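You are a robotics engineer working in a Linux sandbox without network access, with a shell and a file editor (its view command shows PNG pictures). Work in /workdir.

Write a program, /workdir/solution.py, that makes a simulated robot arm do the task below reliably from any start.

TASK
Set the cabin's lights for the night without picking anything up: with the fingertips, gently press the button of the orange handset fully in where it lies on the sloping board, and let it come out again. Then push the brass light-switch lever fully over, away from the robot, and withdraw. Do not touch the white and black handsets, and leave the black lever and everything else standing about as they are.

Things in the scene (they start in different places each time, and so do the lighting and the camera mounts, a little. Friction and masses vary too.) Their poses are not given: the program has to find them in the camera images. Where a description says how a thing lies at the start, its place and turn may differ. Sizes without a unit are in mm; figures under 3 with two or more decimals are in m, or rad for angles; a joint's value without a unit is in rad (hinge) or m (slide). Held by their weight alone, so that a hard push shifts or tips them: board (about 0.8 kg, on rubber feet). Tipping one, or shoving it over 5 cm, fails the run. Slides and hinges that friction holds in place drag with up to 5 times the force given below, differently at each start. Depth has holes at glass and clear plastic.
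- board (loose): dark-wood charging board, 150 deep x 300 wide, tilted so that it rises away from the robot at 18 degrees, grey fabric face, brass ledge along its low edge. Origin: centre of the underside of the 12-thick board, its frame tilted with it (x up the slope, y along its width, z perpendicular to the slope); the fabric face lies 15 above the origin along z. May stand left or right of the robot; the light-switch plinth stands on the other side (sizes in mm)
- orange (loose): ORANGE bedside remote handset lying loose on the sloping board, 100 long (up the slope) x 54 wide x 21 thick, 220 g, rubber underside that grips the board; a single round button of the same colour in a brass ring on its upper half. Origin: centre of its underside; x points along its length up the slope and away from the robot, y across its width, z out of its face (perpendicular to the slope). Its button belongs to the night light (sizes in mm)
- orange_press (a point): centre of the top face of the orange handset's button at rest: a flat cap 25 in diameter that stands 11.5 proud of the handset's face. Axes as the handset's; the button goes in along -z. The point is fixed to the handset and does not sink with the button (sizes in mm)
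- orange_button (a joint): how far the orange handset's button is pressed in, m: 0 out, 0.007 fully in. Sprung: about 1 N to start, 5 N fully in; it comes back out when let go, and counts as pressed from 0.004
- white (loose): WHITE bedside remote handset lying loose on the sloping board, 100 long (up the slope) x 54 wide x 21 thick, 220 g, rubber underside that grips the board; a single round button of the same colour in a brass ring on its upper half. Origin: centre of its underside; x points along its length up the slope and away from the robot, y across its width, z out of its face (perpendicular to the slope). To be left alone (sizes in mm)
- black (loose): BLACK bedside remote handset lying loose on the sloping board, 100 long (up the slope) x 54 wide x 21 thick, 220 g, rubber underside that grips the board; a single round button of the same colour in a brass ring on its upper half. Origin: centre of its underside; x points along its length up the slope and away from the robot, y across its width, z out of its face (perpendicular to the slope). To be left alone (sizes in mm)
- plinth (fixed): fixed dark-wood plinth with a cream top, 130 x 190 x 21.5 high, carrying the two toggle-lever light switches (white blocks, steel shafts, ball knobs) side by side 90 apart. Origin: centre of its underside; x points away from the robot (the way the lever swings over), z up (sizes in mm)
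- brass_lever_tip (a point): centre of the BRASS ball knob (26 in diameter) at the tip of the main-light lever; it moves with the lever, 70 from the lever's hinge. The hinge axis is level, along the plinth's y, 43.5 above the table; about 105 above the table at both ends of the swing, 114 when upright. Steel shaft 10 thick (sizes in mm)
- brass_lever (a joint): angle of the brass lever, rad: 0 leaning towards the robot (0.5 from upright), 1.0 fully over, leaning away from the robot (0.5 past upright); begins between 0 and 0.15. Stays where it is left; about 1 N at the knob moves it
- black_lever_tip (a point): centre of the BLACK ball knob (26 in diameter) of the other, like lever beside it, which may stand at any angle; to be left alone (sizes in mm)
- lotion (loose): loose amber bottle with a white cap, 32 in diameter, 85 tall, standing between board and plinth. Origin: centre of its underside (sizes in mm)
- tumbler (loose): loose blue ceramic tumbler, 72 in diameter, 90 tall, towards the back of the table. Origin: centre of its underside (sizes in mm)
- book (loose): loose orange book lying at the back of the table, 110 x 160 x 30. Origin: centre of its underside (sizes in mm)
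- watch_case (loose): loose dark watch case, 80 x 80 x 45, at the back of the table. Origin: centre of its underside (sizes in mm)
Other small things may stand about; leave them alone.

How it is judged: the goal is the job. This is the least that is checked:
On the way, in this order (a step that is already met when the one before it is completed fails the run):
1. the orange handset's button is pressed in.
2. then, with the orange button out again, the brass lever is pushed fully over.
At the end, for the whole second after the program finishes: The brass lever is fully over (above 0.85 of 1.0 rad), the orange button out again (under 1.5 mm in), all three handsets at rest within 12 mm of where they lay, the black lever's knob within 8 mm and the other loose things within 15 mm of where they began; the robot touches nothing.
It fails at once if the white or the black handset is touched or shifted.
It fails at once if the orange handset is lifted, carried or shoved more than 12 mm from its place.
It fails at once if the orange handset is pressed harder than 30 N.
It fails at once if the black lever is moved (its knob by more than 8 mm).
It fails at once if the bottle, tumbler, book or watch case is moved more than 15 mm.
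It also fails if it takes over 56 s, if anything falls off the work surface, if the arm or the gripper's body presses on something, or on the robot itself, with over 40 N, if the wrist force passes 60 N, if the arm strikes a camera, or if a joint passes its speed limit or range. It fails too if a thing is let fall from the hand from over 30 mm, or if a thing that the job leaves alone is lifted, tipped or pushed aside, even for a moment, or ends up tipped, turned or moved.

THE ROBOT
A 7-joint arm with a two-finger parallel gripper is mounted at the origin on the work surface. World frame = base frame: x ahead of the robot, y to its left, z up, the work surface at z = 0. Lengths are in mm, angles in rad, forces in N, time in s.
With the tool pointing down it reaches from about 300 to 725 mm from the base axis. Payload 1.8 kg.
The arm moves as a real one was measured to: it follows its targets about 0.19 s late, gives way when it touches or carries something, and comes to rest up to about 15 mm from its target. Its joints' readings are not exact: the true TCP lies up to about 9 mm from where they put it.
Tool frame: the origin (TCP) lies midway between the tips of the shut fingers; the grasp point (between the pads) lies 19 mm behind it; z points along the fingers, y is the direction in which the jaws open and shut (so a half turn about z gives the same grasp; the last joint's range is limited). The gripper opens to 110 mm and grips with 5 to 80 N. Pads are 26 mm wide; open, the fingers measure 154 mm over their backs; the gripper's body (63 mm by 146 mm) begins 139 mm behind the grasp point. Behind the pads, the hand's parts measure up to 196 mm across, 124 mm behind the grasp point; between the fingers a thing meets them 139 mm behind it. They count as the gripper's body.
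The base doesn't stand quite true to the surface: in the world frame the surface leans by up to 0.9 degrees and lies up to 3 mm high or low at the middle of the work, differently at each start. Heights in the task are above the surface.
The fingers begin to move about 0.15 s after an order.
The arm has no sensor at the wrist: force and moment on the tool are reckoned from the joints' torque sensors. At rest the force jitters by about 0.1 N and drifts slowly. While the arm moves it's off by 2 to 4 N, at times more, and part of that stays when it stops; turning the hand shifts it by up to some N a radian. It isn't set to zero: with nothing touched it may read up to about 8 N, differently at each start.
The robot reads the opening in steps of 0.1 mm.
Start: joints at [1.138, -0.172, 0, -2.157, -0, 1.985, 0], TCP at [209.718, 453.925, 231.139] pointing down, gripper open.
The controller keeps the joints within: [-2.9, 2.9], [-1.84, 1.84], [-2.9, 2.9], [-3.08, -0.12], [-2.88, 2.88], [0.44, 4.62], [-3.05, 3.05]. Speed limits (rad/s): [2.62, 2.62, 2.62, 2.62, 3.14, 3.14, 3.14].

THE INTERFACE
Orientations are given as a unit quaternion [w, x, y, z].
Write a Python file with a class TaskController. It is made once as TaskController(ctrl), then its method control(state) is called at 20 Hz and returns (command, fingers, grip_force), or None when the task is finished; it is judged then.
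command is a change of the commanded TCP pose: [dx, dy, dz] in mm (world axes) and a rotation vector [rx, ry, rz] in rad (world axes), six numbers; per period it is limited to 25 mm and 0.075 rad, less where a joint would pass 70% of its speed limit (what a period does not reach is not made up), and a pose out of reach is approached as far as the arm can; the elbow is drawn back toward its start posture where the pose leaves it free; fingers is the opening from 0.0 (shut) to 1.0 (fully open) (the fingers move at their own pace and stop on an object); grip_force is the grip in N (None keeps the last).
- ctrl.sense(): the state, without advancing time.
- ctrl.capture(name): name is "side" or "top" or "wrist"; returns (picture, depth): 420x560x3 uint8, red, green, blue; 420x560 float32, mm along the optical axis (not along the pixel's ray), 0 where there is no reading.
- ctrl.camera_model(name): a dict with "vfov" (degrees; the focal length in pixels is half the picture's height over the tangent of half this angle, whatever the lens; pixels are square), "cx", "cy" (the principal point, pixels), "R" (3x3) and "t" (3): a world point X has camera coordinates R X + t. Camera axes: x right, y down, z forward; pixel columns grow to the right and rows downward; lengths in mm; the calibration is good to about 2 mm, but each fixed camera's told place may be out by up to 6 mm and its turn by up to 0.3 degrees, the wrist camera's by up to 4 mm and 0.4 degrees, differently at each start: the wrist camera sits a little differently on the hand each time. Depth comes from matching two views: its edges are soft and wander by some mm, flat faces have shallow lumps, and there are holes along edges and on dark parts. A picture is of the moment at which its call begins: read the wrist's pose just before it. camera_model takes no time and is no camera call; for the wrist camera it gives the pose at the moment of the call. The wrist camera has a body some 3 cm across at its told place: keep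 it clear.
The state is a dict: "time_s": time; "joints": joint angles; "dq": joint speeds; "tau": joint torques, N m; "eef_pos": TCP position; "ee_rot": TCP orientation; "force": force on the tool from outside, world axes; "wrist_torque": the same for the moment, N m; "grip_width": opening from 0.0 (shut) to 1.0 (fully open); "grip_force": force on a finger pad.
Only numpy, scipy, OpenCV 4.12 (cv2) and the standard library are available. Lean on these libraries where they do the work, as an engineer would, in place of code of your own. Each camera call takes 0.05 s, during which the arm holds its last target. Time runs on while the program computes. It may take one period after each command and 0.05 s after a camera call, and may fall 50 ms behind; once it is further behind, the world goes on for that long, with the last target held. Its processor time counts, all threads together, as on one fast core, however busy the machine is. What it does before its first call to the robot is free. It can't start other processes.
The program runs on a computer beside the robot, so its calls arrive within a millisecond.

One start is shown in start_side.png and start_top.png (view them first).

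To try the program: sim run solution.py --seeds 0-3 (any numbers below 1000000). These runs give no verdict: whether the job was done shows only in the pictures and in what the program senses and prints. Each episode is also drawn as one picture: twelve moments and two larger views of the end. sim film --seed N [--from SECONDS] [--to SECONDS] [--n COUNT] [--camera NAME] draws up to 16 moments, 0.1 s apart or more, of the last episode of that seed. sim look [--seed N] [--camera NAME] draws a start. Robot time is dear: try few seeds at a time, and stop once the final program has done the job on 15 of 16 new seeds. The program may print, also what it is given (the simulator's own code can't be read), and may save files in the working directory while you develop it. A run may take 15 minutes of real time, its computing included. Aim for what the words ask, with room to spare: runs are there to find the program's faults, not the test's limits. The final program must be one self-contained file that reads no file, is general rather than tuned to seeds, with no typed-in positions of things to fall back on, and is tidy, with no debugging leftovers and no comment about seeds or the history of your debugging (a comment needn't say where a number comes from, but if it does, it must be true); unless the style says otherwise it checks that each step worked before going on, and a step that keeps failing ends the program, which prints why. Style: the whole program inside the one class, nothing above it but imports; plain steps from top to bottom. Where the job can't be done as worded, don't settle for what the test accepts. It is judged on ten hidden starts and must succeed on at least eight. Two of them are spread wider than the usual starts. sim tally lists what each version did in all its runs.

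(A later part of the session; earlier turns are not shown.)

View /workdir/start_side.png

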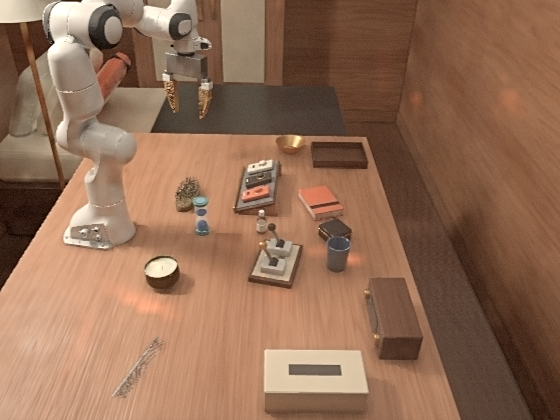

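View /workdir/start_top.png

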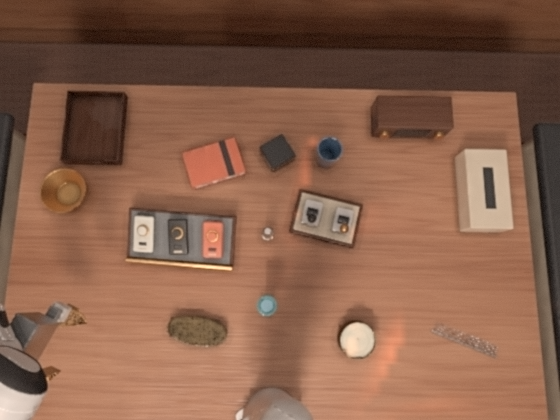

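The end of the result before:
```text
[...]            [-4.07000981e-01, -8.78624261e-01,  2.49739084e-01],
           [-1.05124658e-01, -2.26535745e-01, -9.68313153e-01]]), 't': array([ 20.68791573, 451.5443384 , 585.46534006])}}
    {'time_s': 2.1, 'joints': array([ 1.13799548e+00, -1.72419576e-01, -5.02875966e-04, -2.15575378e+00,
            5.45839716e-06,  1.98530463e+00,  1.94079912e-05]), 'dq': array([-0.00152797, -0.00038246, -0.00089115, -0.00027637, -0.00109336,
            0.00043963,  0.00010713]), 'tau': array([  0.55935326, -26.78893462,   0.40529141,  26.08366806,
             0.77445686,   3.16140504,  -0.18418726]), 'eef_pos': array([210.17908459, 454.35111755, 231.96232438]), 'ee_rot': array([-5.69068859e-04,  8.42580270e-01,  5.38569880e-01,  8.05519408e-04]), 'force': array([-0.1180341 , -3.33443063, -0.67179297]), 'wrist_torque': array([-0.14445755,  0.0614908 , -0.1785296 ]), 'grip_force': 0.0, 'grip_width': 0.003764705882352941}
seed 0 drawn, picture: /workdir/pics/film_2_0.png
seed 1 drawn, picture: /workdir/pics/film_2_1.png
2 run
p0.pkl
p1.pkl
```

```bash
cd /workdir; cat > util.py <<'E'
import numpy as np,cv2,pickle
from scipy.spatial.transform import Rotation as Rot
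np.set_printoptions(precision=3,suppress=True,linewidth=150)
def cloud(m,d):
    f=210/np.tan(np.radians(m['vfov'])/2)
    v,u=np.mgrid[:420,:560]
    P=np.dstack([(u-m['cx'])/f*d,(v-m['cy'])/f*d,d])
    return (P-m['t'])@m['R']
def col(z,a,b,valid):
    c=cv2.applyColorMap(np.clip((z-a)/(b-a)*255,0,255).astype(np.uint8),cv2.COLORMAP_TURBO); c[~valid]=0; return c
def rot(st): q=st['ee_rot']; return Rot.from_quat([*q[1:],q[0]]).as_matrix()
E
python3 -c "
from util import *
rows=[]
for k in (0,1):
  D=pickle.load(open(f'data/p{k}.pkl','rb'))
  m,i,d=D['top']; P=cloud(m,d)
  m2,i2,d2=D['wrist2']
  rows.append(np.hstack([col(P[...,2],-10,130,d>0),i2[...,::-1],col(d2,100,400,d2>0)]))
  R=rot(D['st2']);p=D['st2']['eef_pos']
  print(R, R.T@(-m2['R'].T@m2['t']-p), m2['R']@R, m2['R']@p+m2['t'])
cv2.imwrite('m.png',np.vstack(rows))
"
```

View /workdir/m.png

```text
[[ 0.42   0.908  0.001]
 [ 0.908 -0.42   0.002]
 [ 0.002 -0.    -1.   ]] [  83.288  -20.308 -222.021] [[-0.001  1.     0.   ]
 [-0.968 -0.    -0.252]
 [-0.252 -0.     0.968]] [ 20.367  24.727 235.831]
[[ 0.42   0.908  0.001]
 [ 0.908 -0.42   0.002]
 [ 0.002 -0.    -1.   ]] [  83.286  -20.317 -222.025] [[-0.001  1.     0.   ]
 [-0.968 -0.    -0.252]
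 [-0.252 -0.     0.968]] [ 20.381  24.727 235.834]
```

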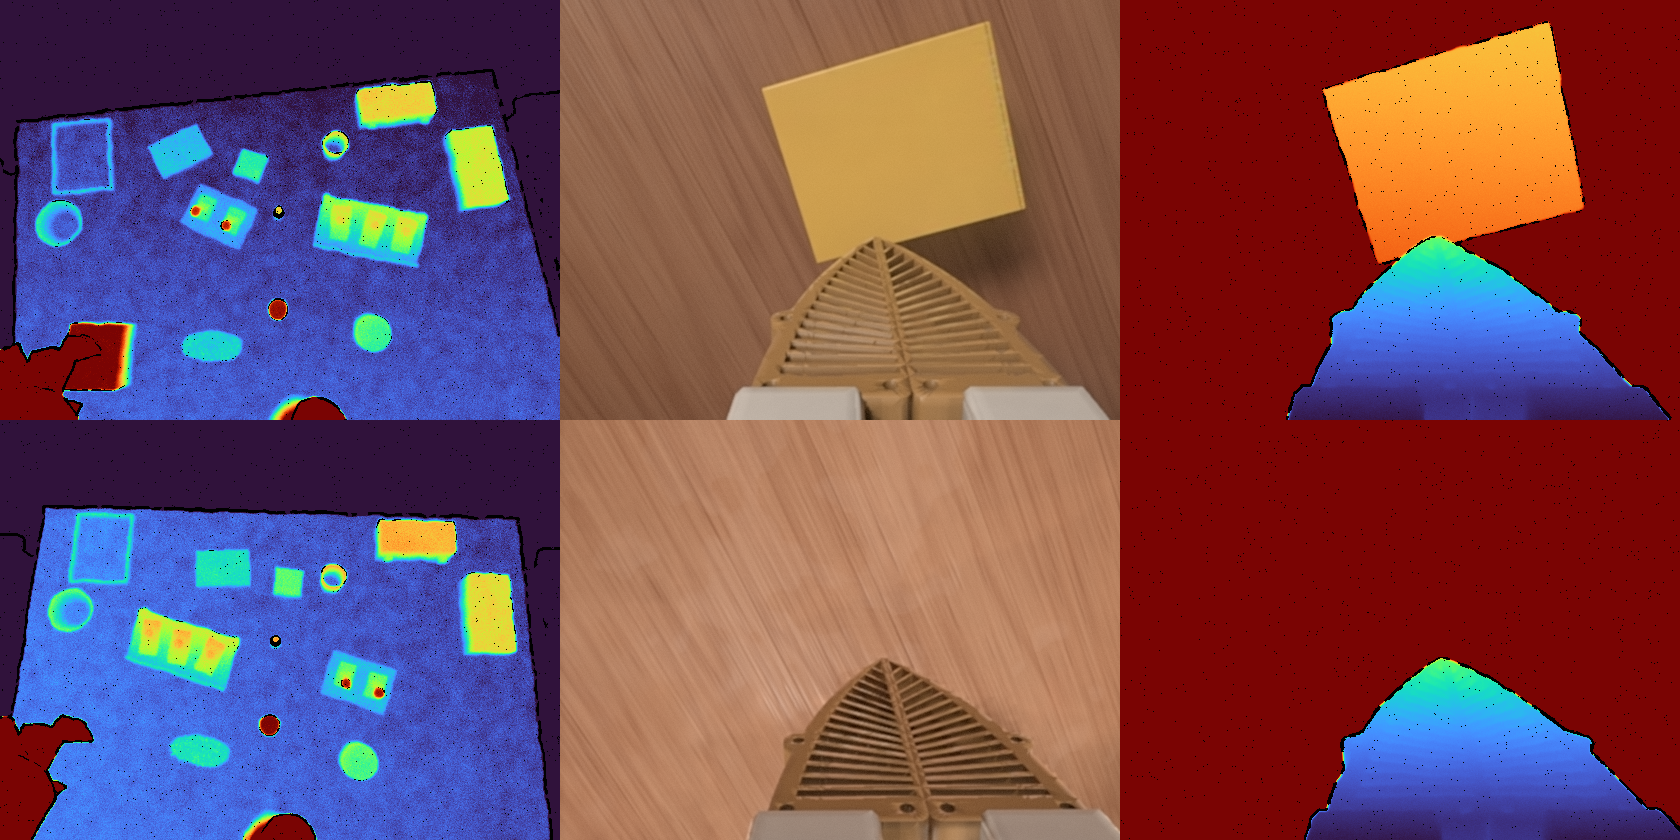

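```bash
cd /workdir; python3 -c "
from util import *
out=[]
for k in (0,1):
  D=pickle.load(open(f'data/p{k}.pkl','rb'))
  m,i,d=D['wrist2']; R=rot(D['st2']);p=D['st2']['eef_pos']
  T=(cloud(m,d)-p)@R
  ok=(d>0)&(d<270)
  Q=T[ok]
  for z in range(10,-100,-5):
    q=Q[(Q[:,2]<z)&(Q[:,2]>z-5)]
    if len(q)>3: print(z,len(q),np.percentile(q[:,0],[5,50,95]),np.percentile(q[:,1],[1,50,99]))
  c=np.s_[225:285,285:365]
  out.append(np.hstack([cv2.resize(x[c],None,fx=8,fy=8,interpolation=cv2.INTER_NEAREST) for x in (i[...,::-1],col(d,190,260,d>0))]))
  m,i,d=D['wrist']; R=rot(D['st']);p=D['st']['eef_pos']
  T=(cloud(m,d)-p)@R
  Q=T[(d>0)&(d<270)&(T[...,1]>0)]
  for z in range(10,-60,-5):
    q=Q[(Q[:,2]<z)&(Q[:,2]>z-5)]
    if len(q)>3: print('open',z,len(q),np.percentile(q[:,0],[2,50,98]),np.percentile(q[:,1],[1,50,99]))
cv2.imwrite('m.png',np.vstack(out))
"
```

View /workdir/m.png

View /workdir/pics/film_2_0.png

```text
10 15 [-47.873 -18.799   5.945] [-58.353  -5.851  74.565]
5 18 [-12.911   5.457   8.725] [-52.669  -3.588  20.532]
0 33 [-35.112   7.315   9.755] [-46.846  -4.947  71.036]
-5 111 [ 3.179  9.56  10.452] [-24.482  -4.323  30.552]
-10 131 [ 0.483  9.375 10.438] [-24.468  -3.845  61.719]
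-15 248 [ 6.36   9.504 10.609] [-20.307  -1.276  24.32 ]
-20 215 [ 6.62   9.368 10.809] [-22.92   -5.154  35.336]
-25 310 [ 7.063  9.285 10.762] [-30.206  -4.054  44.771]
-30 375 [ 6.847  9.527 10.688] [-32.152  -4.619  20.321]
-35 389 [ 7.571  9.634 10.791] [-36.355  -4.359  28.693]
-40 571 [ 7.819  9.57  10.741] [-26.539  -2.499  22.893]
-45 615 [ 7.94   9.679 10.966] [-29.809  -3.267  30.074]
-50 674 [ 7.911  9.691 10.82 ] [-33.401  -3.407  38.626]
-55 754 [ 8.415  9.772 10.784] [-34.049  -3.164  32.586]
-60 914 [ 8.722 10.003 10.862] [-37.807  -3.96   34.098]
-65 1067 [ 8.73  10.073 10.906] [-34.821  -4.039  32.668]
-70 1190 [ 8.838 10.061 10.934] [-35.527  -3.11   31.522]
-75 1384 [ 8.687 10.074 10.906] [-39.267  -3.373  34.408]
-80 1701 [ 8.93  10.067 10.865] [-42.545  -3.558  35.103]
-85 1908 [ 8.939 10.232 10.954] [-41.731  -3.003  35.248]
-90 2013 [ 9.063 10.264 11.033] [-40.169  -3.906  32.913]
-95 2204 [ 9.099 10.272 11.044] [-39.922  -3.902  32.706]
open 10 27 [-55.982  -5.008   6.498] [54.516 55.711 94.441]
open 5 26 [-26.389   0.063   8.571] [53.12  58.617 94.211]
open 0 60 [-46.798  -0.588   9.485] [51.46  52.945 90.579]
open -5 154 [-18.166   1.231  10.424] [50.712 51.566 79.856]
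open -10 253 [-18.695   2.099  10.455] [50.646 51.446 89.025]
open -15 340 [-15.671   5.593  10.814] [50.672 51.647 79.186]
open -20 319 [-21.497   4.361  10.409] [50.817 51.718 83.949]
open -25 399 [-14.896   5.959  10.237] [50.81  52.273 81.656]
open -30 445 [-14.465   6.059  10.519] [50.781 52.116 78.911]
open -35 449 [-17.692   6.585  10.745] [50.769 52.079 76.134]
open -40 520 [-14.046   7.377  10.664] [50.792 54.152 80.885]
open -45 573 [-13.629   7.516  10.64 ] [50.622 52.253 78.543]
open -50 614 [-14.662   7.619  10.948] [50.537 51.893 81.473]
open -55 753 [-14.234   8.056  10.899] [50.583 52.231 78.034]
10 17 [-54.999   4.501   6.599] [-54.497  -1.018  71.   ]
5 9 [-29.319   4.119   7.226] [-48.685  -5.169   7.285]
0 28 [-34.67    6.991   9.247] [-57.716  -1.069  39.934]
-5 95 [-3.408  8.678  9.791] [-31.243  -1.203  34.559]
-10 125 [3.662 8.722 9.901] [-50.533   0.715  35.246]
-15 218 [6.121 8.955 9.983] [-21.5     0.916  18.273]
-20 230 [ 4.901  8.919 10.196] [-23.816  -0.547  33.197]
-25 321 [ 6.316  8.907 10.045] [-18.875  -0.084  22.093]
-30 409 [ 6.566  8.864 10.101] [-26.778   0.803  34.514]
-35 415 [ 6.781  8.973 10.16 ] [-21.853  -0.41   31.856]
-40 537 [ 6.99   8.825 10.202] [-27.647   0.737  31.169]
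-45 585 [ 7.489  9.034 10.234] [-25.252  -0.606  28.323]
-50 656 [ 7.811  9.154 10.278] [-30.573   0.041  30.599]
-55 771 [ 7.91   9.284 10.172] [-29.82    0.276  32.121]
-60 970 [ 8.09   9.437 10.251] [-30.203   0.718  33.366]
-65 1031 [ 8.21   9.477 10.287] [-32.391  -1.003  34.51 ]
-70 1138 [ 8.33   9.501 10.28 ] [-32.021  -0.102  36.11 ]
-75 1421 [ 8.214  9.528 10.327] [-33.809   0.558  40.701]
-80 1727 [ 8.293  9.497 10.314] [-38.81    1.019  40.792]
-85 1914 [ 8.306  9.602 10.436] [-38.176  -0.377  38.685]
-90 1991 [ 8.467  9.667 10.47 ] [-36.985  -0.21   37.31 ]
-95 2231 [ 8.42   9.64  10.482] [-35.868  -0.303  36.739]
open 10 19 [-68.444  -3.185   5.983] [ 58.299  65.061 115.503]
open 5 34 [-57.072  -7.825   7.255] [ 56.691  58.62  105.138]
open 0 56 [-29.348   1.097   9.177] [55.11  56.673 99.553]
open -5 154 [-15.968  -1.324   9.61 ] [54.214 55.201 84.08 ]
open -10 254 [-15.763   2.177   9.807] [54.034 55.185 98.422]
open -15 318 [-13.879   5.529   9.643] [53.932 55.295 99.475]
open -20 332 [-14.282   4.823   9.797] [54.016 55.098 97.16 ]
open -25 428 [-17.342   5.251  10.008] [54.223 55.535 80.565]
open -30 458 [-15.26    5.079  10.012] [54.203 55.521 88.471]
open -35 486 [-21.391   4.468  10.073] [54.484 55.535 83.518]
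open -40 563 [-14.203   6.323  10.175] [54.523 55.805 84.107]
open -45 592 [-15.717   6.52   10.087] [54.591 56.055 79.808]
open -50 621 [-15.863   6.709  10.113] [54.431 55.701 81.871]
open -55 720 [-14.315   7.223  10.082] [54.48  55.993 81.193]
```

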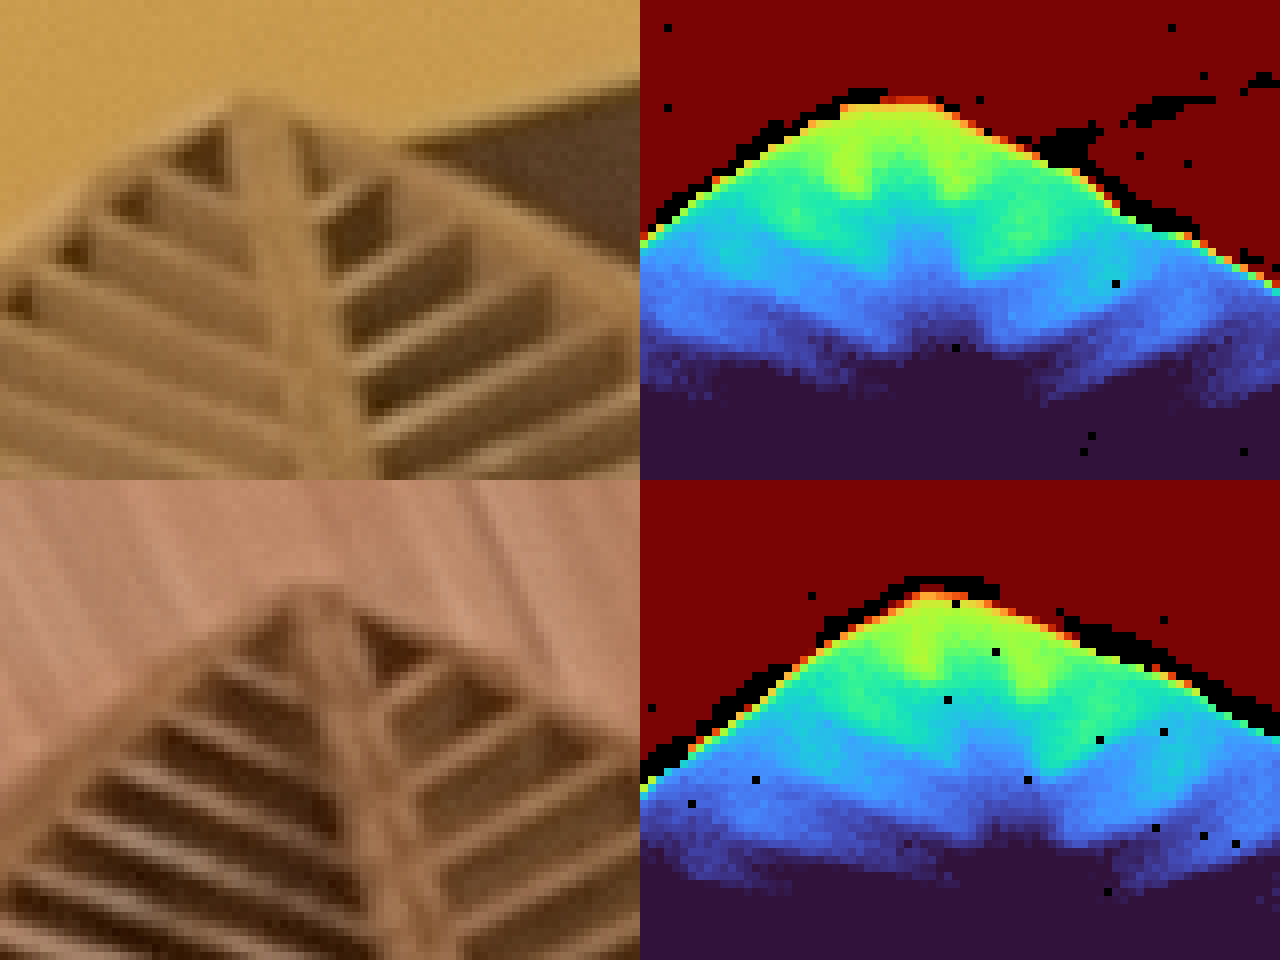

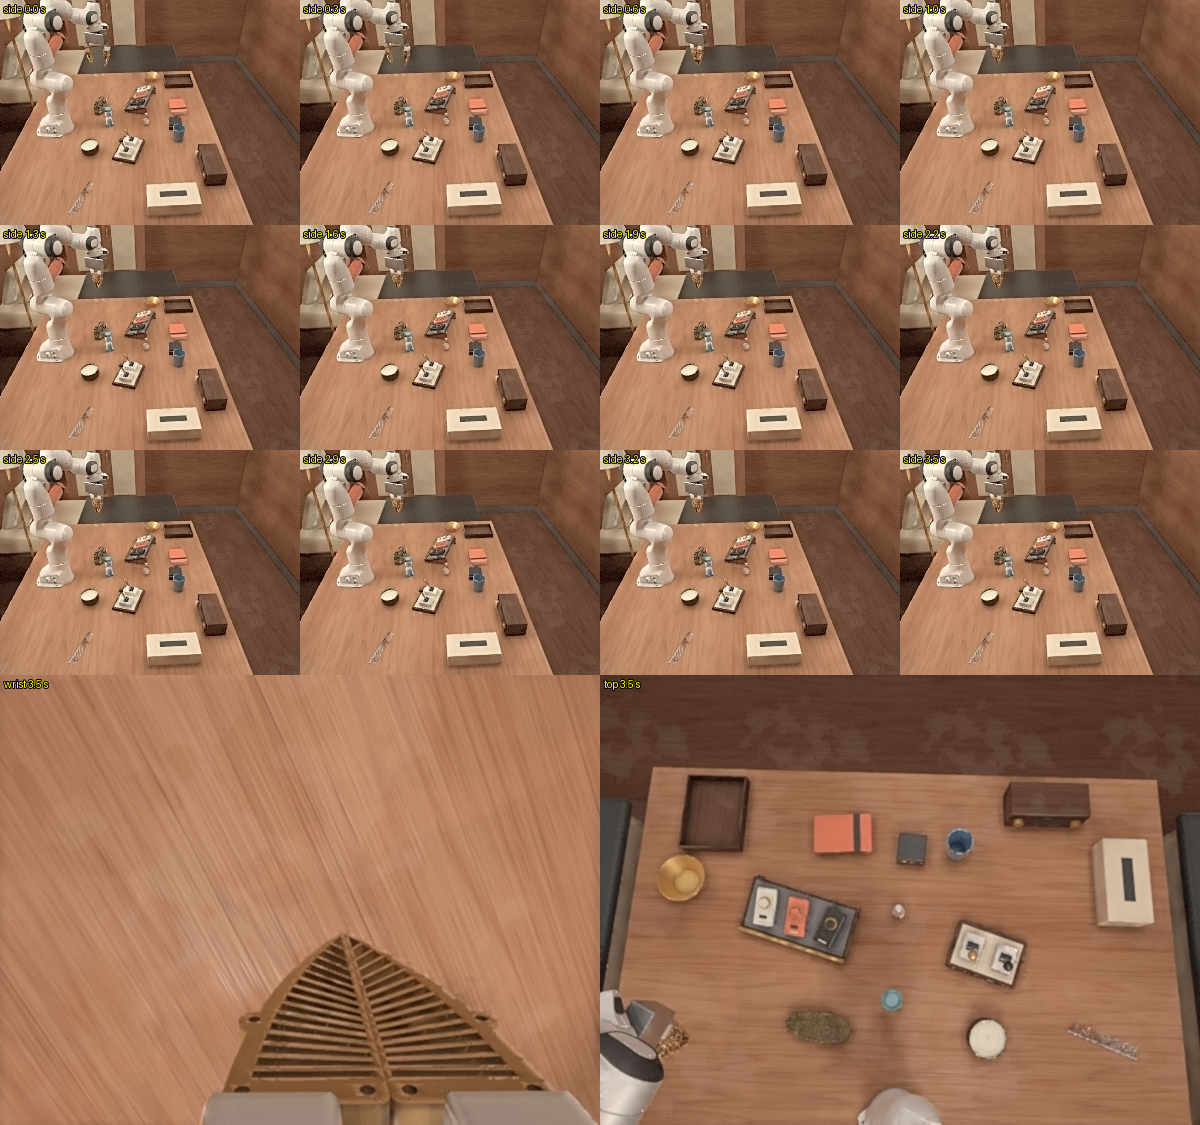

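```bash
cd /workdir; python3 -c "
from util import *
out=[]
for k in (0,1):
  D=pickle.load(open(f'data/p{k}.pkl','rb'))
  m,i,d=D['wrist']; R=rot(D['st']);p=D['st']['eef_pos']
  f=210/np.tan(np.radians(m['vfov'])/2)
  row=[]
  for y in ((51.2,-58.8),(55,-55))[k]:
    x,z=np.meshgrid(np.arange(-30,30,.1),np.arange(-70,10,.1))
    W=np.dstack([x,x*0+y,z])@R.T+p
    C=W@m['R'].T+m['t']
    im=cv2.remap(i[...,::-1].copy(),(C[...,0]/C[...,2]*f+m['cx']).astype('f4'),(C[...,1]/C[...,2]*f+m['cy']).astype('f4'),cv2.INTER_CUBIC)
    for xx in range(-20,21,10): cv2.line(im,(300+xx*10,0),(300+xx*10,800),(255,0,0),1)
    cv2.line(im,(0,700),(600,700),(255,0,0),1)
    out.append(im[:,80:520])
cv2.imwrite('m.png',np.hstack(out))
"
```

View /workdir/m.png

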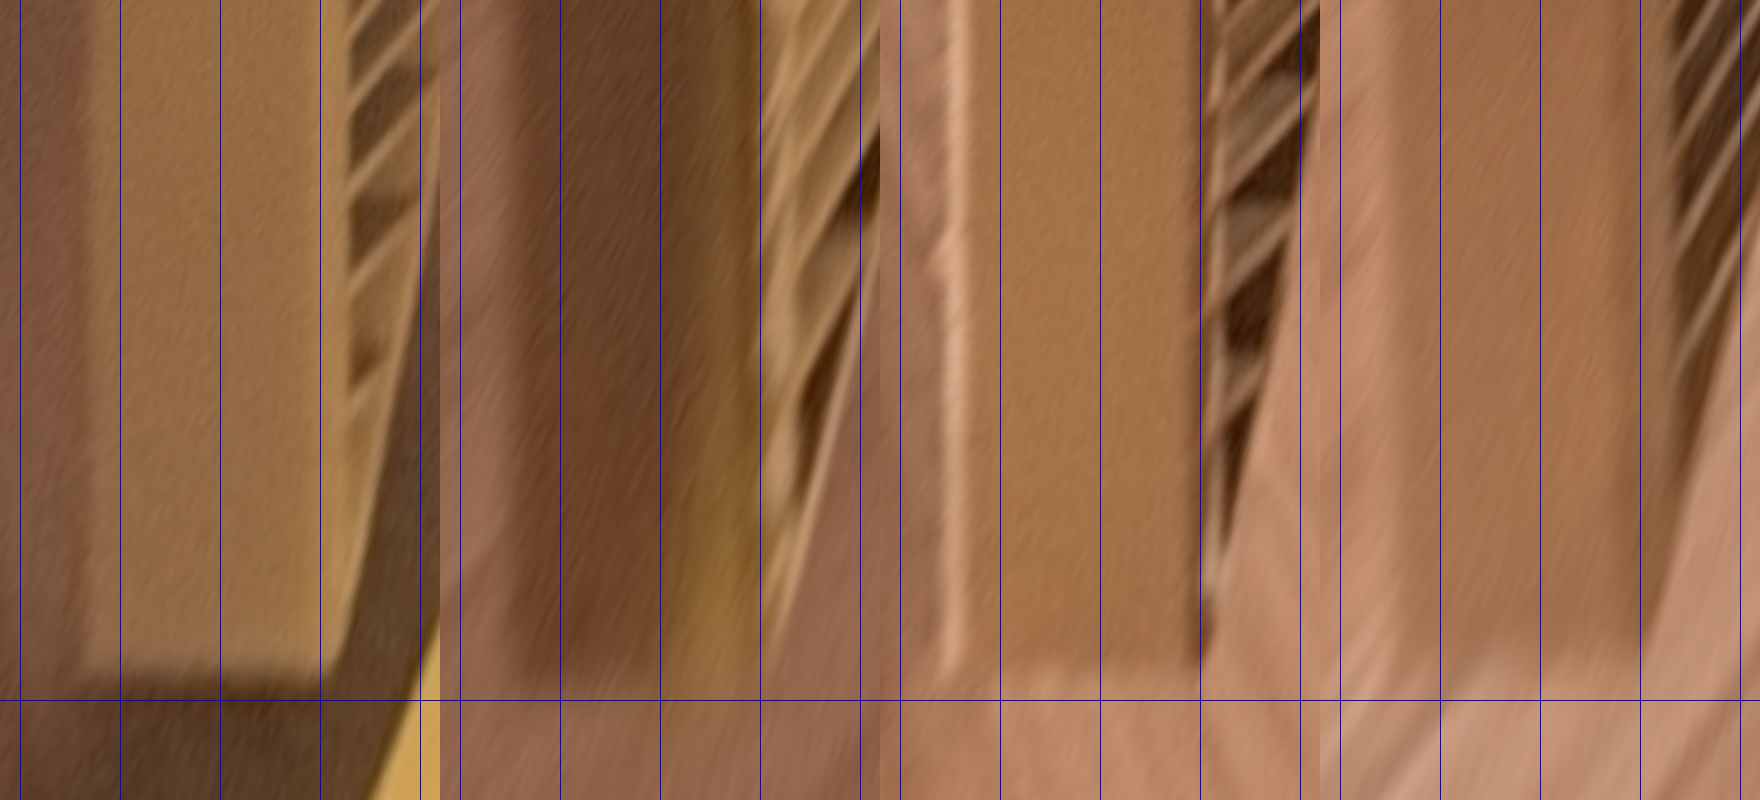

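```bash
cd /workdir; cat > t1.py <<'E'
from util import *
from scipy import ndimage as ni
out=[]
for k in (0,1):
  D=pickle.load(open(f'data/p{k}.pkl','rb'))
  m,i,d=D['top']; P=cloud(m,d)
  ok=(d>0)&(P[...,0]>250)&(P[...,0]<850)&(abs(P[...,1])<500)
  q=P[ok&(abs(P[...,2])<25)]
  A=np.c_[q[:,:2],np.ones(len(q))]; w=np.ones(len(q),bool)
  for tol in (10,5,4):
    c=np.linalg.lstsq(A[w],q[w,2],rcond=None)[0]; w=abs(A@c-q[:,2])<tol
  h=P[...,2]-P[...,:2]@c[:2]-c[2]; print(c,np.std((A@c-q[:,2])[w]))
  hsv=cv2.cvtColor(i,cv2.COLOR_RGB2HSV)
  for th in (12,60,95):
    L,n=ni.label((d>0)&(h>th))
    for j in range(1,n+1):
      s=L==j
      if s.sum()<10: continue
      r=cv2.minAreaRect(P[s][:,:2].astype('f4'))
      print(th,s.sum(),np.round(r[0]),np.round(r[1]),round(r[2]),np.percentile(h[s],[50,95]),np.median(hsv[s],0))
  c=np.s_[150:300,110:440]
  out.append(np.vstack([cv2.resize(x[c],None,fx=3,fy=3,interpolation=cv2.INTER_NEAREST) for x in (i[...,::-1],col(h,0,130,d>0),cv2.applyColorMap(hsv[...,1],cv2.COLORMAP_TURBO))]))
cv2.imwrite('m.png',np.hstack(out))
E
python3 t1.py
```

View /workdir/m.png

```text
[-0.012  0.004  4.83 ] 1.9831639703879318
12 3217 [ 852. -410.] [256. 155.] 89 [82.303 87.728] [ 10.  97. 102.]
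12 1248 [799. 548.] [184. 235.] 90 [22.718 31.374] [ 10. 121.  97.]
12 2012 [781. 257.] [124. 166.] 21 [28.877 33.16 ] [  7. 147. 237.]
12 4162 [ 628. -609.] [165. 256.] 89 [73.176 78.05 ] [ 16.  64. 206.]
12 545 [ 741. -199.] [84. 95.] 31 [52.055 80.396] [104.  55. 120.]
12 835 [711.  54.] [89. 92.] 63 [42.691 48.095] [12. 42. 86.]
12 2864 [569. 160.] [194. 137.] 61 [23.02 80.19] [ 16.  60. 177.]
12 5875 [ 476. -269.] [315. 168.] 71 [50.312 75.27 ] [ 12.  53. 123.]
12 1117 [602. 618.] [139. 134.] 46 [29.36 41.22] [ 13. 152. 177.]
12 33 [554. -12.] [14. 17.] 83 [78.148 83.345] [ 15.  47. 226.]
12 14 [541.  -5.] [18.  6.] 71 [20.085 31.917] [ 12.   65.  203.5]
12 316 [288.  27.] [53. 55.] 69 [121.449 126.02 ] [ 86.  41. 123.]
12 1219 [ 197. -225.] [104. 102.] 76 [43.355 50.812] [ 18.  52. 177.]
12 8862 [232. 538.] [259. 357.] 25 [408.417 607.008] [ 14.  98. 146.]
12 1515 [215. 212.] [163.  81.] 85 [27.804 32.976] [ 16. 110. 125.]
12 1309 [ 62. -27.] [200. 116.] 84 [342.225 369.516] [ 13.  53. 167.]
12 53 [147. 477.] [56. 22.] 85 [238.999 274.188] [ 15. 148. 164.]
60 2545 [ 840. -396.] [116. 225.] 2 [83.398 88.098] [ 10.  96. 102.]
60 3276 [ 618. -593.] [130. 232.] 90 [74.207 78.403] [ 16.  63. 206.]
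60 210 [ 730. -194.] [67. 74.] 39 [72.228 82.568] [107.  25. 126.]
60 12 [ 576. -152.] [14.  8.] 38 [62.075 63.943] [ 10.   67.5 123. ]
60 489 [ 525. -196.] [84. 78.] 67 [69.325 77.789] [14. 54. 96.]
60 108 [580. 213.] [32. 34.] 56 [ 94.588 117.936] [ 15.   57.  115.5]
60 497 [ 494. -272.] [57. 87.] 57 [69.974 79.468] [ 16.  43. 217.]
60 33 [554. -12.] [14. 17.] 83 [78.148 83.345] [ 15.  47. 226.]
60 29 [ 523. -314.] [18. 20.] 31 [61.674 64.333] [ 11.  49. 109.]
60 565 [ 466. -360.] [90. 84.] 77 [68.577 78.394] [  7. 140. 202.]
60 94 [530. 133.] [22. 35.] 78 [102.445 121.493] [ 15.  94. 149.]
60 290 [289.  23.] [44. 49.] 83 [121.937 126.167] [ 87.  41. 123.]
60 8359 [234. 499.] [230. 286.] 25 [429.794 607.405] [ 14.  93. 146.]
60 819 [ 76. -59.] [147.  56.] 61 [354.946 371.15 ] [ 14.  53. 159.]
60 218 [47. 29.] [10. 77.] 30 [ 95.023 154.099] [ 12.   54.  199.5]
60 53 [147. 477.] [56. 22.] 85 [238.999 274.188] [ 15. 148. 164.]
95 53 [572. 210.] [19. 22.] 90 [113.221 118.494] [15. 70. 83.]
95 57 [524. 134.] [20. 22.] 85 [113.432 122.505] [ 15. 117. 145.]
95 263 [291.  24.] [41. 45.] 83 [122.488 126.279] [ 89.  41. 125.]
95 8032 [235. 499.] [295. 220.] 40 [444.312 607.772] [ 14.  89. 145.]
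95 817 [ 76. -59.] [147.  56.] 61 [354.998 371.151] [ 14.  52. 159.]
95 53 [147. 477.] [56. 22.] 85 [238.999 274.188] [ 15. 148. 164.]
95 106 [47. 29.] [ 6. 47.] 31 [120.614 162.852] [ 13.   55.  197.5]
[-0.003  0.008  6.651] 1.9871034285059699
12 1203 [808. 543.] [234. 185.] 0 [23.02  31.513] [ 10. 144.  70.]
12 3312 [ 851. -418.] [255. 155.] 89 [82.527 87.898] [ 10. 120.  98.]
12 1987 [751. 170.] [120. 166.] 3 [29.628 34.058] [  7. 144. 208.]
12 540 [ 724. -157.] [83. 98.] 53 [52.832 80.171] [105.  60. 109.]
12 837 [710. -28.] [87. 96.] 85 [43.361 48.191] [12. 40. 92.]
12 4285 [ 630. -617.] [257. 166.] 0 [73.886 78.987] [ 15.  59. 207.]
12 1083 [610. 611.] [139. 135.] 33 [29.445 40.873] [ 15. 147. 166.]
12 5716 [505. 277.] [322. 167.] 74 [51.147 75.343] [ 11.  53. 114.]
12 24 [523.   4.] [13. 14.] 1 [81.025 85.677] [ 12.   43.  216.5]
12 22 [514.   6.] [29. 12.] 90 [19.183 31.589] [ 11.   73.5 173. ]
12 2993 [ 417. -234.] [194. 136.] 73 [23.582 78.324] [ 14.  57. 186.]
12 6232 [252. 529.] [441. 157.] 73 [572.864 614.757] [ 12.   42.  143.5]
12 333 [289.  17.] [52. 62.] 1 [122.318 126.939] [ 87.  43. 133.]
12 1482 [219. 207.] [163.  83.] 76 [28.264 33.637] [ 16. 110. 107.]
12 10 [261.  13.] [ 3. 23.] 12 [22.594 33.099] [ 13.  87. 121.]
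12 1251 [ 200. -230.] [112. 100.] 65 [43.159 50.031] [ 18.  45. 213.]
12 10 [136. 586.] [28.  5.] 87 [43.449 55.099] [ 11.  122.5 150. ]
12 70 [152. 475.] [22. 56.] 18 [241.865 284.816] [ 12.  143.5 129. ]
12 1506 [69. 14.] [ 69. 184.] 27 [352.784 377.737] [ 12.  45. 174.]
60 2605 [ 840. -406.] [227. 114.] 89 [83.611 88.224] [ 10. 118.  98.]
60 221 [ 712. -158.] [77. 69.] 1 [73.199 83.155] [107.  32. 111.]
60 3366 [ 620. -602.] [233. 130.] 0 [74.844 79.256] [ 15.  59. 209.]
60 26 [595. 377.] [21. 13.] 68 [61.487 64.694] [ 10.   47.5 117. ]
60 448 [550. 356.] [62. 83.] 67 [68.448 77.596] [ 16.   42.5 197. ]
60 534 [519. 262.] [93. 86.] 77 [68.084 78.693] [  7. 138. 190.]
60 582 [493. 173.] [105.  90.] 74 [68.114 78.7  ] [13.  49.5 83. ]
60 24 [523.   4.] [13. 14.] 1 [81.025 85.677] [ 12.   43.  216.5]
60 88 [ 412. -189.] [36. 27.] 1 [103.032 121.301] [ 15.   94.5 162.5]
60 107 [ 385. -278.] [33. 33.] 73 [105.197 120.483] [14. 55. 95.]
60 6224 [256. 511.] [409. 149.] 69 [572.982 614.757] [ 12.  42. 143.]
60 297 [292.  17.] [51. 48.] 65 [122.737 127.015] [ 89.  42. 134.]
60 70 [152. 475.] [22. 56.] 18 [241.865 284.816] [ 12.  143.5 129. ]
60 1270 [75.  8.] [ 67. 170.] 25 [357.898 378.152] [ 12.  41. 176.]
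95 54 [ 406. -185.] [19. 21.] 83 [113.94  121.846] [ 15.  108.5 174. ]
95 69 [ 383. -271.] [22. 25.] 1 [114.941 120.785] [14. 63. 79.]
95 6222 [262. 499.] [395. 141.] 65 [573.016 614.758] [ 12.  42. 143.]
95 279 [293.  15.] [47. 45.] 49 [123.189 127.03 ] [ 90.  43. 136.]
95 70 [152. 475.] [22. 56.] 18 [241.865 284.816] [ 12.  143.5 129. ]
95 1151 [79.  0.] [ 66. 154.] 24 [360.822 378.282] [ 12.  40. 177.]
```

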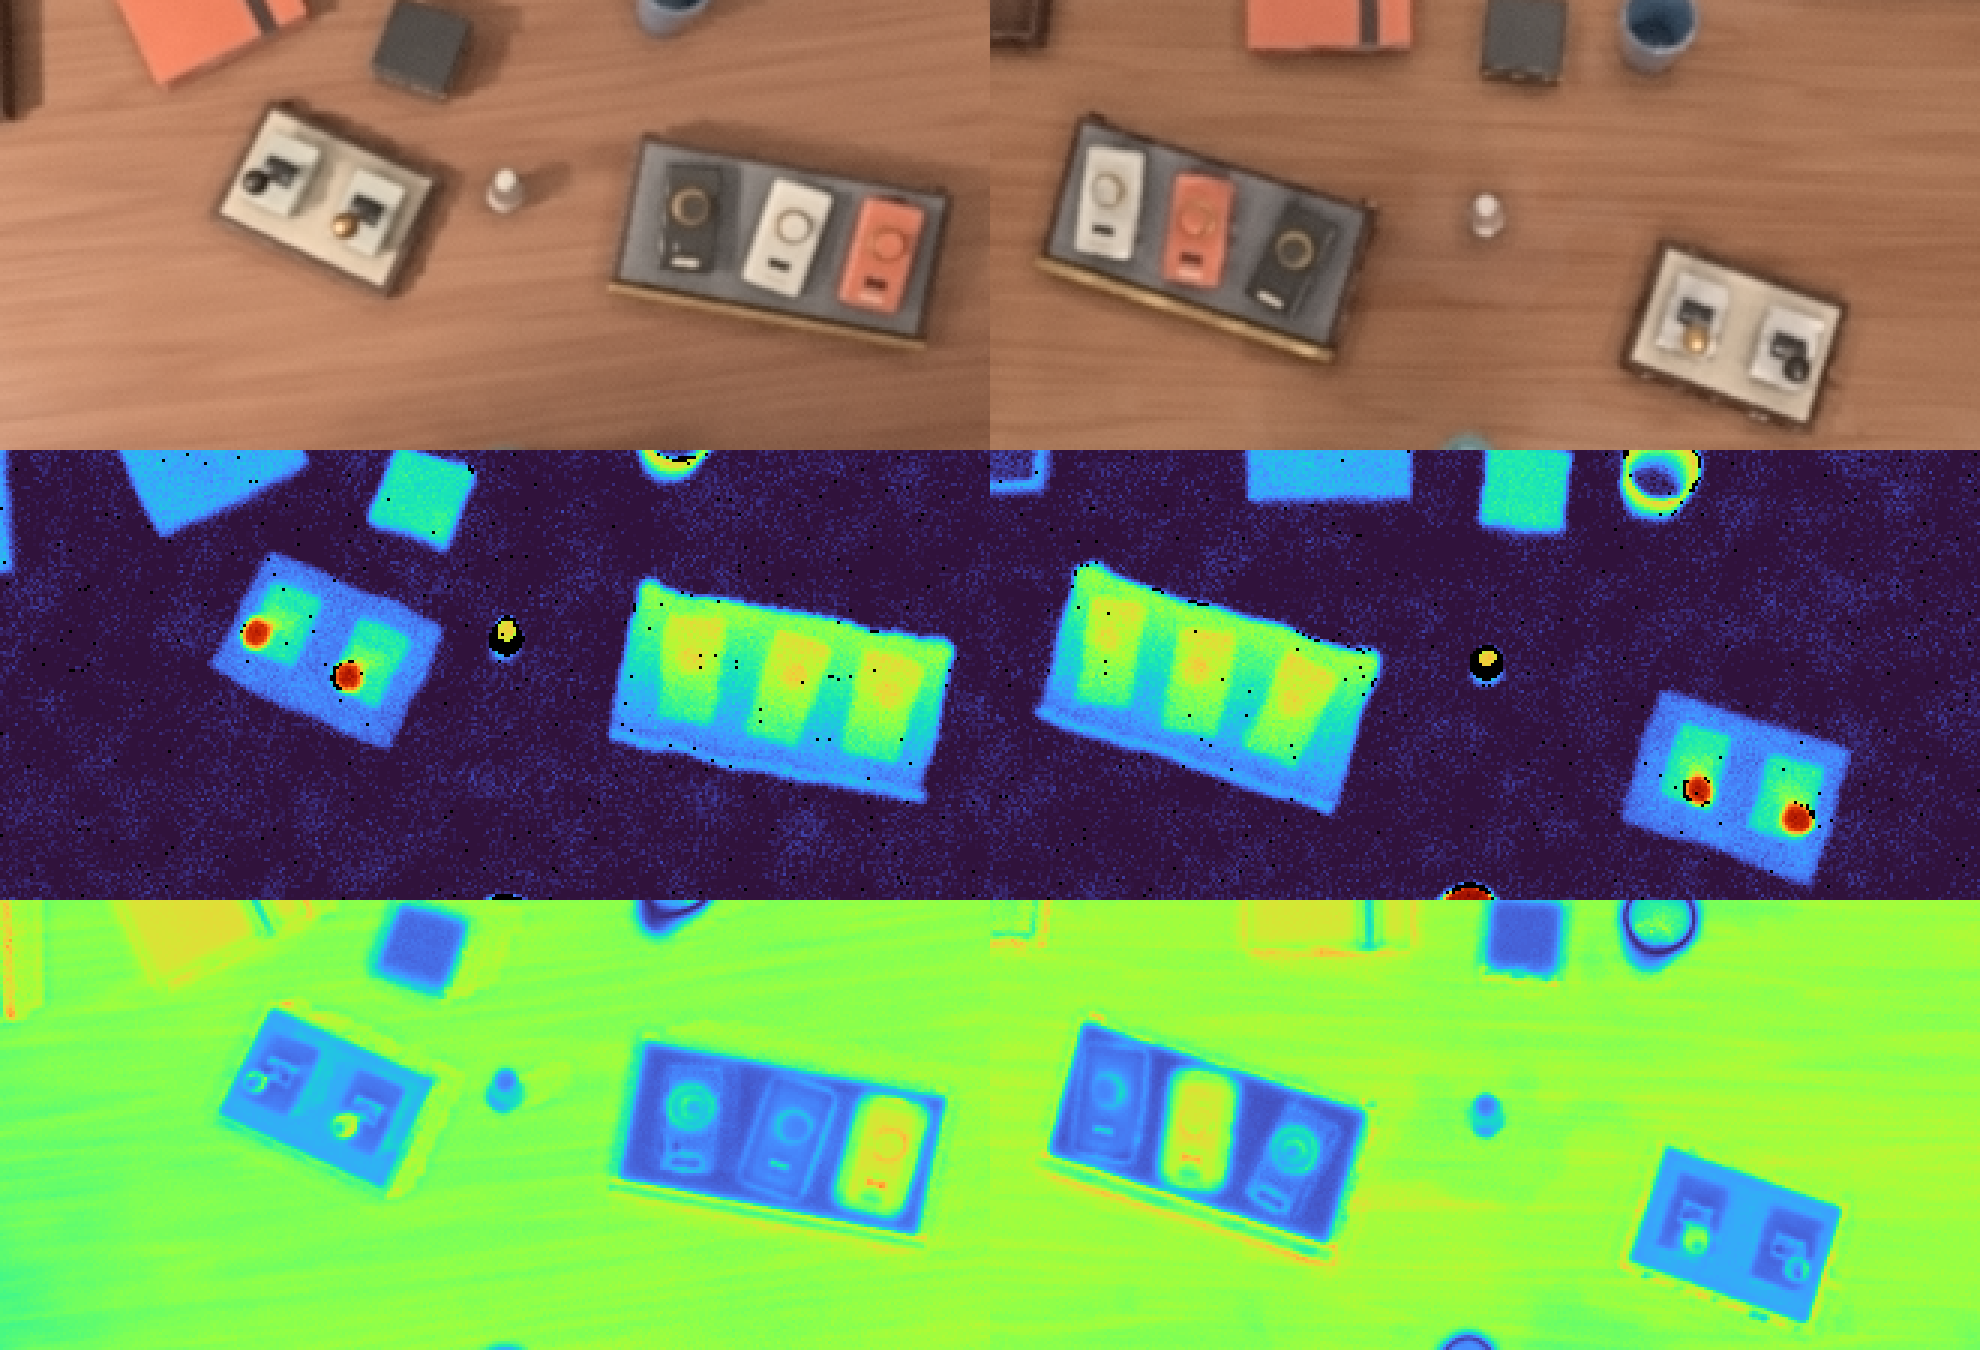

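```bash
cd /workdir; cat > probe2.py <<'E'
import cv2
import numpy as np
import pickle, os
from scipy import ndimage
from scipy.spatial.transform import Rotation
np.set_printoptions(precision=2,suppress=True,linewidth=170)

class TaskController:
    PERIOD=0.05
    def __init__(self, ctrl):
        self.ctrl=ctrl; self.steps=self.run(); self.D={'log':[]}
    def control(self,state):
        self.state=state
        self.pos=state['eef_pos']; self.rot=Rotation.from_quat(np.roll(state['ee_rot'],-1))
        c=next(self.steps,None)
        self.D['log'].append((state,self.cmd_pos.copy(),self.cmd_rot.as_quat()))
        if c is None:
            k=len(os.listdir('/workdir/data')); print('saved',k)
            pickle.dump(self.D,open(f'/workdir/data/p{k}.pkl','wb')); return None
        return c,0.0,20.0
    def look(self,name,tag):
        m=self.ctrl.camera_model(name); rgb,d=self.ctrl.capture(name)
        self.D[tag]=(m,rgb,d); self.D[tag+'_st']=self.state
        f=d.shape[0]/2/np.tan(np.radians(m['vfov'])/2)
        v,u=np.indices(d.shape)
        P=(np.dstack([(u-m['cx'])/f*d,(v-m['cy'])/f*d,d])-m['t'])@m['R']
        return rgb,P,d>0
    def step(self,pos,rot):
        c=np.r_[pos-self.cmd_pos,(rot*self.cmd_rot.inv()).as_rotvec()]
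        self.cmd_pos,self.cmd_rot=np.array(pos),rot
        return c
    def move(self,pos,rot,speed=250):
        p0,r0=self.cmd_pos,self.cmd_rot
        turn=(rot*r0.inv()).as_rotvec()
        T=max(np.linalg.norm(pos-p0)/speed,np.linalg.norm(turn)/0.7,0.3)
        n=int(np.ceil(T/self.PERIOD))
        for i in range(1,n+1):
            s=(1-np.cos(np.pi*i/n))/2
            yield self.step(p0+s*(pos-p0),Rotation.from_rotvec(s*turn)*r0)
    def wait(self,t):
        for _ in range(round(t/self.PERIOD)): yield np.zeros(6)
    def settle(self,pos,rot):
        for k in range(4):
            yield from self.wait(0.6)
            e=pos-self.pos; er=(rot*self.rot.inv())
            print(round(self.state['time_s'],2),e,np.degrees(er.as_rotvec()),self.state['force'])
            if k<3: yield self.step(self.cmd_pos+e,er*self.cmd_rot)
    def tool(self,yaw,tilt):
        return Rotation.from_euler('ZYX',[yaw,-tilt,np.pi])
    def run(self):
        self.cmd_pos,self.cmd_rot=self.pos.copy(),self.rot
        rgb,P,ok=self.look('top','top')
        self.look('side','side')
        q=P[ok&(abs(P[...,2])<25)&(P[...,0]>250)&(P[...,0]<850)&(abs(P[...,1])<500)][::5]
        A=np.c_[q[:,:2],np.ones(len(q))]; w=np.ones(len(q),bool)
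        for tol in (10,5,4):
            c=np.linalg.lstsq(A[w],q[w,2],rcond=None)[0]; w=abs(A@c-q[:,2])<tol
        h=P[...,2]-P[...,:2]@c[:2]-c[2]
        hsv=cv2.cvtColor(rgb,cv2.COLOR_RGB2HSV)
        L,n=ndimage.label(ok&(h>42)&(h<100)&(hsv[...,0]<11)&(hsv[...,1]>110)&(hsv[...,2]>130))
        s=L==1+np.argmax(np.bincount(L.ravel())[1:])
        q=P[s]; cen=q.mean(0); ax=np.linalg.svd(q-cen,full_matrices=False)[2][0]; ax*=np.sign(ax[0])
        yaw=np.arctan2(ax[1],ax[0]); print('orange',cen,ax)
        L,n=ndimage.label(ok&(h>95)); K=[]
        for j in range(1,n+1):
            s=L==j
            if 20<s.sum()<120 and P[s][:,0].mean()>300: K.append((np.ptp(rgb[s],axis=1).mean(),P[s].mean(0)))
        K.sort(key=lambda k:-k[0]); print(K); knob=K[0][1]
        L,n=ndimage.label(ok&(h>12)); s=L==np.median(L[ok&(np.linalg.norm(P-knob,axis=2)<12)])
        r=cv2.minAreaRect(P[s][:,:2].astype('f4')); pyaw=np.radians((r[2]+45)%90-45); print(r)
        R=self.tool(yaw,np.radians(18))
        view=cen+R.apply([-20,0,-80])
        yield from self.move(self.cmd_pos+[0,0,20],self.cmd_rot)
        yield from self.move(np.r_[view[:2],250],R)
        self.look('wrist','w0')
        yield from self.move(view,R)
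        yield from self.settle(view,R)
        self.look('wrist','w1')
        view=cen+R.apply([-10,0,-45])
        yield from self.move(view,R,80)
        yield from self.settle(view,R)
        self.look('wrist','w2')
        yield from self.move(np.r_[view[:2],220],R)
        R=self.tool(pyaw,0); view=knob+R.apply([-35,0,-60])
        yield from self.move(np.r_[view[:2],220],R)
        yield from self.move(view,R)
        yield from self.settle(view,R)
        self.look('wrist','w3')
        view=knob+R.apply([-40,0,22])
        yield from self.move(view,R,80)
        yield from self.settle(view,R)
        self.look('wrist','w4')
E
sim run probe2.py --seeds 5-6
```

```text
seed 5: ran (19.15 s)
  peaks (forces smoothed over 0.04 s; joint_speed as a share of its limit): {'wrist_N': 3.22, 'joint_speed': 0.35}
  printed:
    orange [ 476.07 -183.56   58.38] [0.96 0.   0.28]
    [(np.float64(69.11627906976744), array([605.9 , 149.67, 108.67])), (np.float64(20.102040816326532), array([597.97, 237.73, 109.03]))]
    ((633.6400146484375, 195.89138793945312), (137.5660400390625, 190.4924774169922), 0.7306278944015503)
    4.3 [ 2.06 -0.75  3.26] [ 0.05 -0.95  0.2 ] [ 0.63 -4.38 -0.76]
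    4.95 [-1.81  0.5  -3.33] [-0.06  0.16 -0.03] [ 1.28 -4.1  -0.55]
    5.6 [-0.66 -0.02 -2.15] [-0.1   0.   -0.04] [ 3.02 -4.42 -0.18]
    6.25 [ 0.13 -0.28  0.04] [-0.06 -0.04 -0.02] [ 2.98 -3.8   0.36]
    7.35 [ 2.76 -2.79  0.68] [-0.19 -0.67  0.11] [ 0.06 -5.04 -1.37]
    8.0 [ 0.36 -0.63 -1.06] [-0.13  0.03 -0.04] [ 0.57 -4.   -1.7 ]
    8.65 [ 0.29 -0.16  0.22] [ 0.   -0.02 -0.  ] [ 1.53 -3.61 -0.54]
    9.3 [-0.03  0.18 -0.12] [0.05 0.05 0.02] [ 1.35 -3.81 -0.16]
    12.2 [ 1.93 -1.27  3.19] [-0.66 -1.19 -0.55] [ 3.65 -3.82 -0.73]
    12.85 [-3.06 -1.33 -1.4 ] [-0.11 -0.04  0.01] [ 2.09 -4.12 -0.32]
    13.5 [-1.74  0.75 -0.22] [0.27 0.01 0.07] [ 3.17 -4.56 -1.57]
    14.15 [-0.68  2.12 -0.07] [0.53 0.15 0.09] [ 3.88 -4.33 -0.94]
    15.85 [ 0.27  3.71 -0.41] [ 0.63 -0.7   0.08] [ 3.46 -3.46 -0.76]
    16.5 [-2.91  0.52  0.2 ] [0.34 0.04 0.08] [ 3.71 -5.16 -1.25]
    17.15 [-1.41 -0.47  2.11] [ 0.04 -0.08  0.24] [ 2.63 -5.21  0.99]
    17.8 [-0.86 -0.22  0.48] [-0.    0.01  0.  ] [ 2.61 -4.54 -1.19]
    saved 2
seed 6: ran (19.2 s)
  peaks (forces smoothed over 0.04 s; joint_speed as a share of its limit): {'wrist_N': 3.15, 'joint_speed': 0.41}
  printed:
    orange [586.48 107.29  69.02] [ 0.78 -0.54  0.3 ]
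    [(np.float64(64.60344827586206), array([ 610.31, -320.7 ,  112.91])), (np.float64(27.214285714285715), array([ 655.82, -241.25,  117.86]))]
    ((651.885009765625, -287.91253662109375), (192.77053833007812, 133.73880004882812), 71.09104919433594)
    4.05 [2.21 0.04 5.33] [-0.04 -1.32 -0.24] [ 0.32 -1.1   0.35]
    4.7 [-2.35 -0.24 -1.62] [ 0.14 -0.05  0.02] [ 0.08 -3.1  -0.08]
    5.35 [-2.09 -0.12 -1.04] [ 0.12 -0.03  0.06] [-0.53 -3.02  0.42]
    6.0 [-0.39 -0.04  0.43] [ 0.02 -0.01 -0.  ] [ 0.86 -2.43  1.16]
    7.15 [5.76 0.46 0.9 ] [-0.24 -0.75  0.9 ] [-0.71 -2.03  1.68]
    7.8 [ 1.63 -0.02 -1.13] [ 0.08 -0.07  0.06] [ 0.01 -2.31  2.  ]
    8.45 [ 0.11  0.16 -0.01] [-0.01  0.03  0.07] [-0.33 -2.12  2.29]
    9.1 [-0.1   0.13 -0.15] [-0.    0.04  0.03] [-0.35 -1.85  2.34]
    12.25 [1.41 0.36 3.45] [ 0.08 -1.06  0.32] [-0.52 -1.4   0.76]
    12.9 [-4.57 -0.79 -1.78] [-0.51  0.36  0.26] [ 0.96 -1.01 -0.67]
    13.55 [-1.86 -0.55  0.02] [-0.36  0.16 -0.34] [ 1.9  -2.03 -0.29]
    14.2 [ 0.13  0.11 -0.08] [-0.12  0.06 -0.81] [ 1.89 -1.66 -0.07]
    15.9 [-0.62 -3.21 -0.39] [-0.87 -0.41 -0.57] [1.73 0.12 0.65]
    16.55 [-2.51  1.3   0.36] [-0.02 -0.03  0.03] [ 0.17 -0.35  1.79]
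    17.2 [-1.64  1.01  2.37] [-0.02 -0.06  0.01] [ 0.6  -1.38  1.19]
    17.85 [-0.38  0.14 -0.31] [ 0.01  0.04 -0.  ] [ 0.74 -0.81 -0.62]
    saved 3
seed 5 drawn, picture: /workdir/pics/film_4_5.png
seed 6 drawn, picture: /workdir/pics/film_4_6.png
2 run
```

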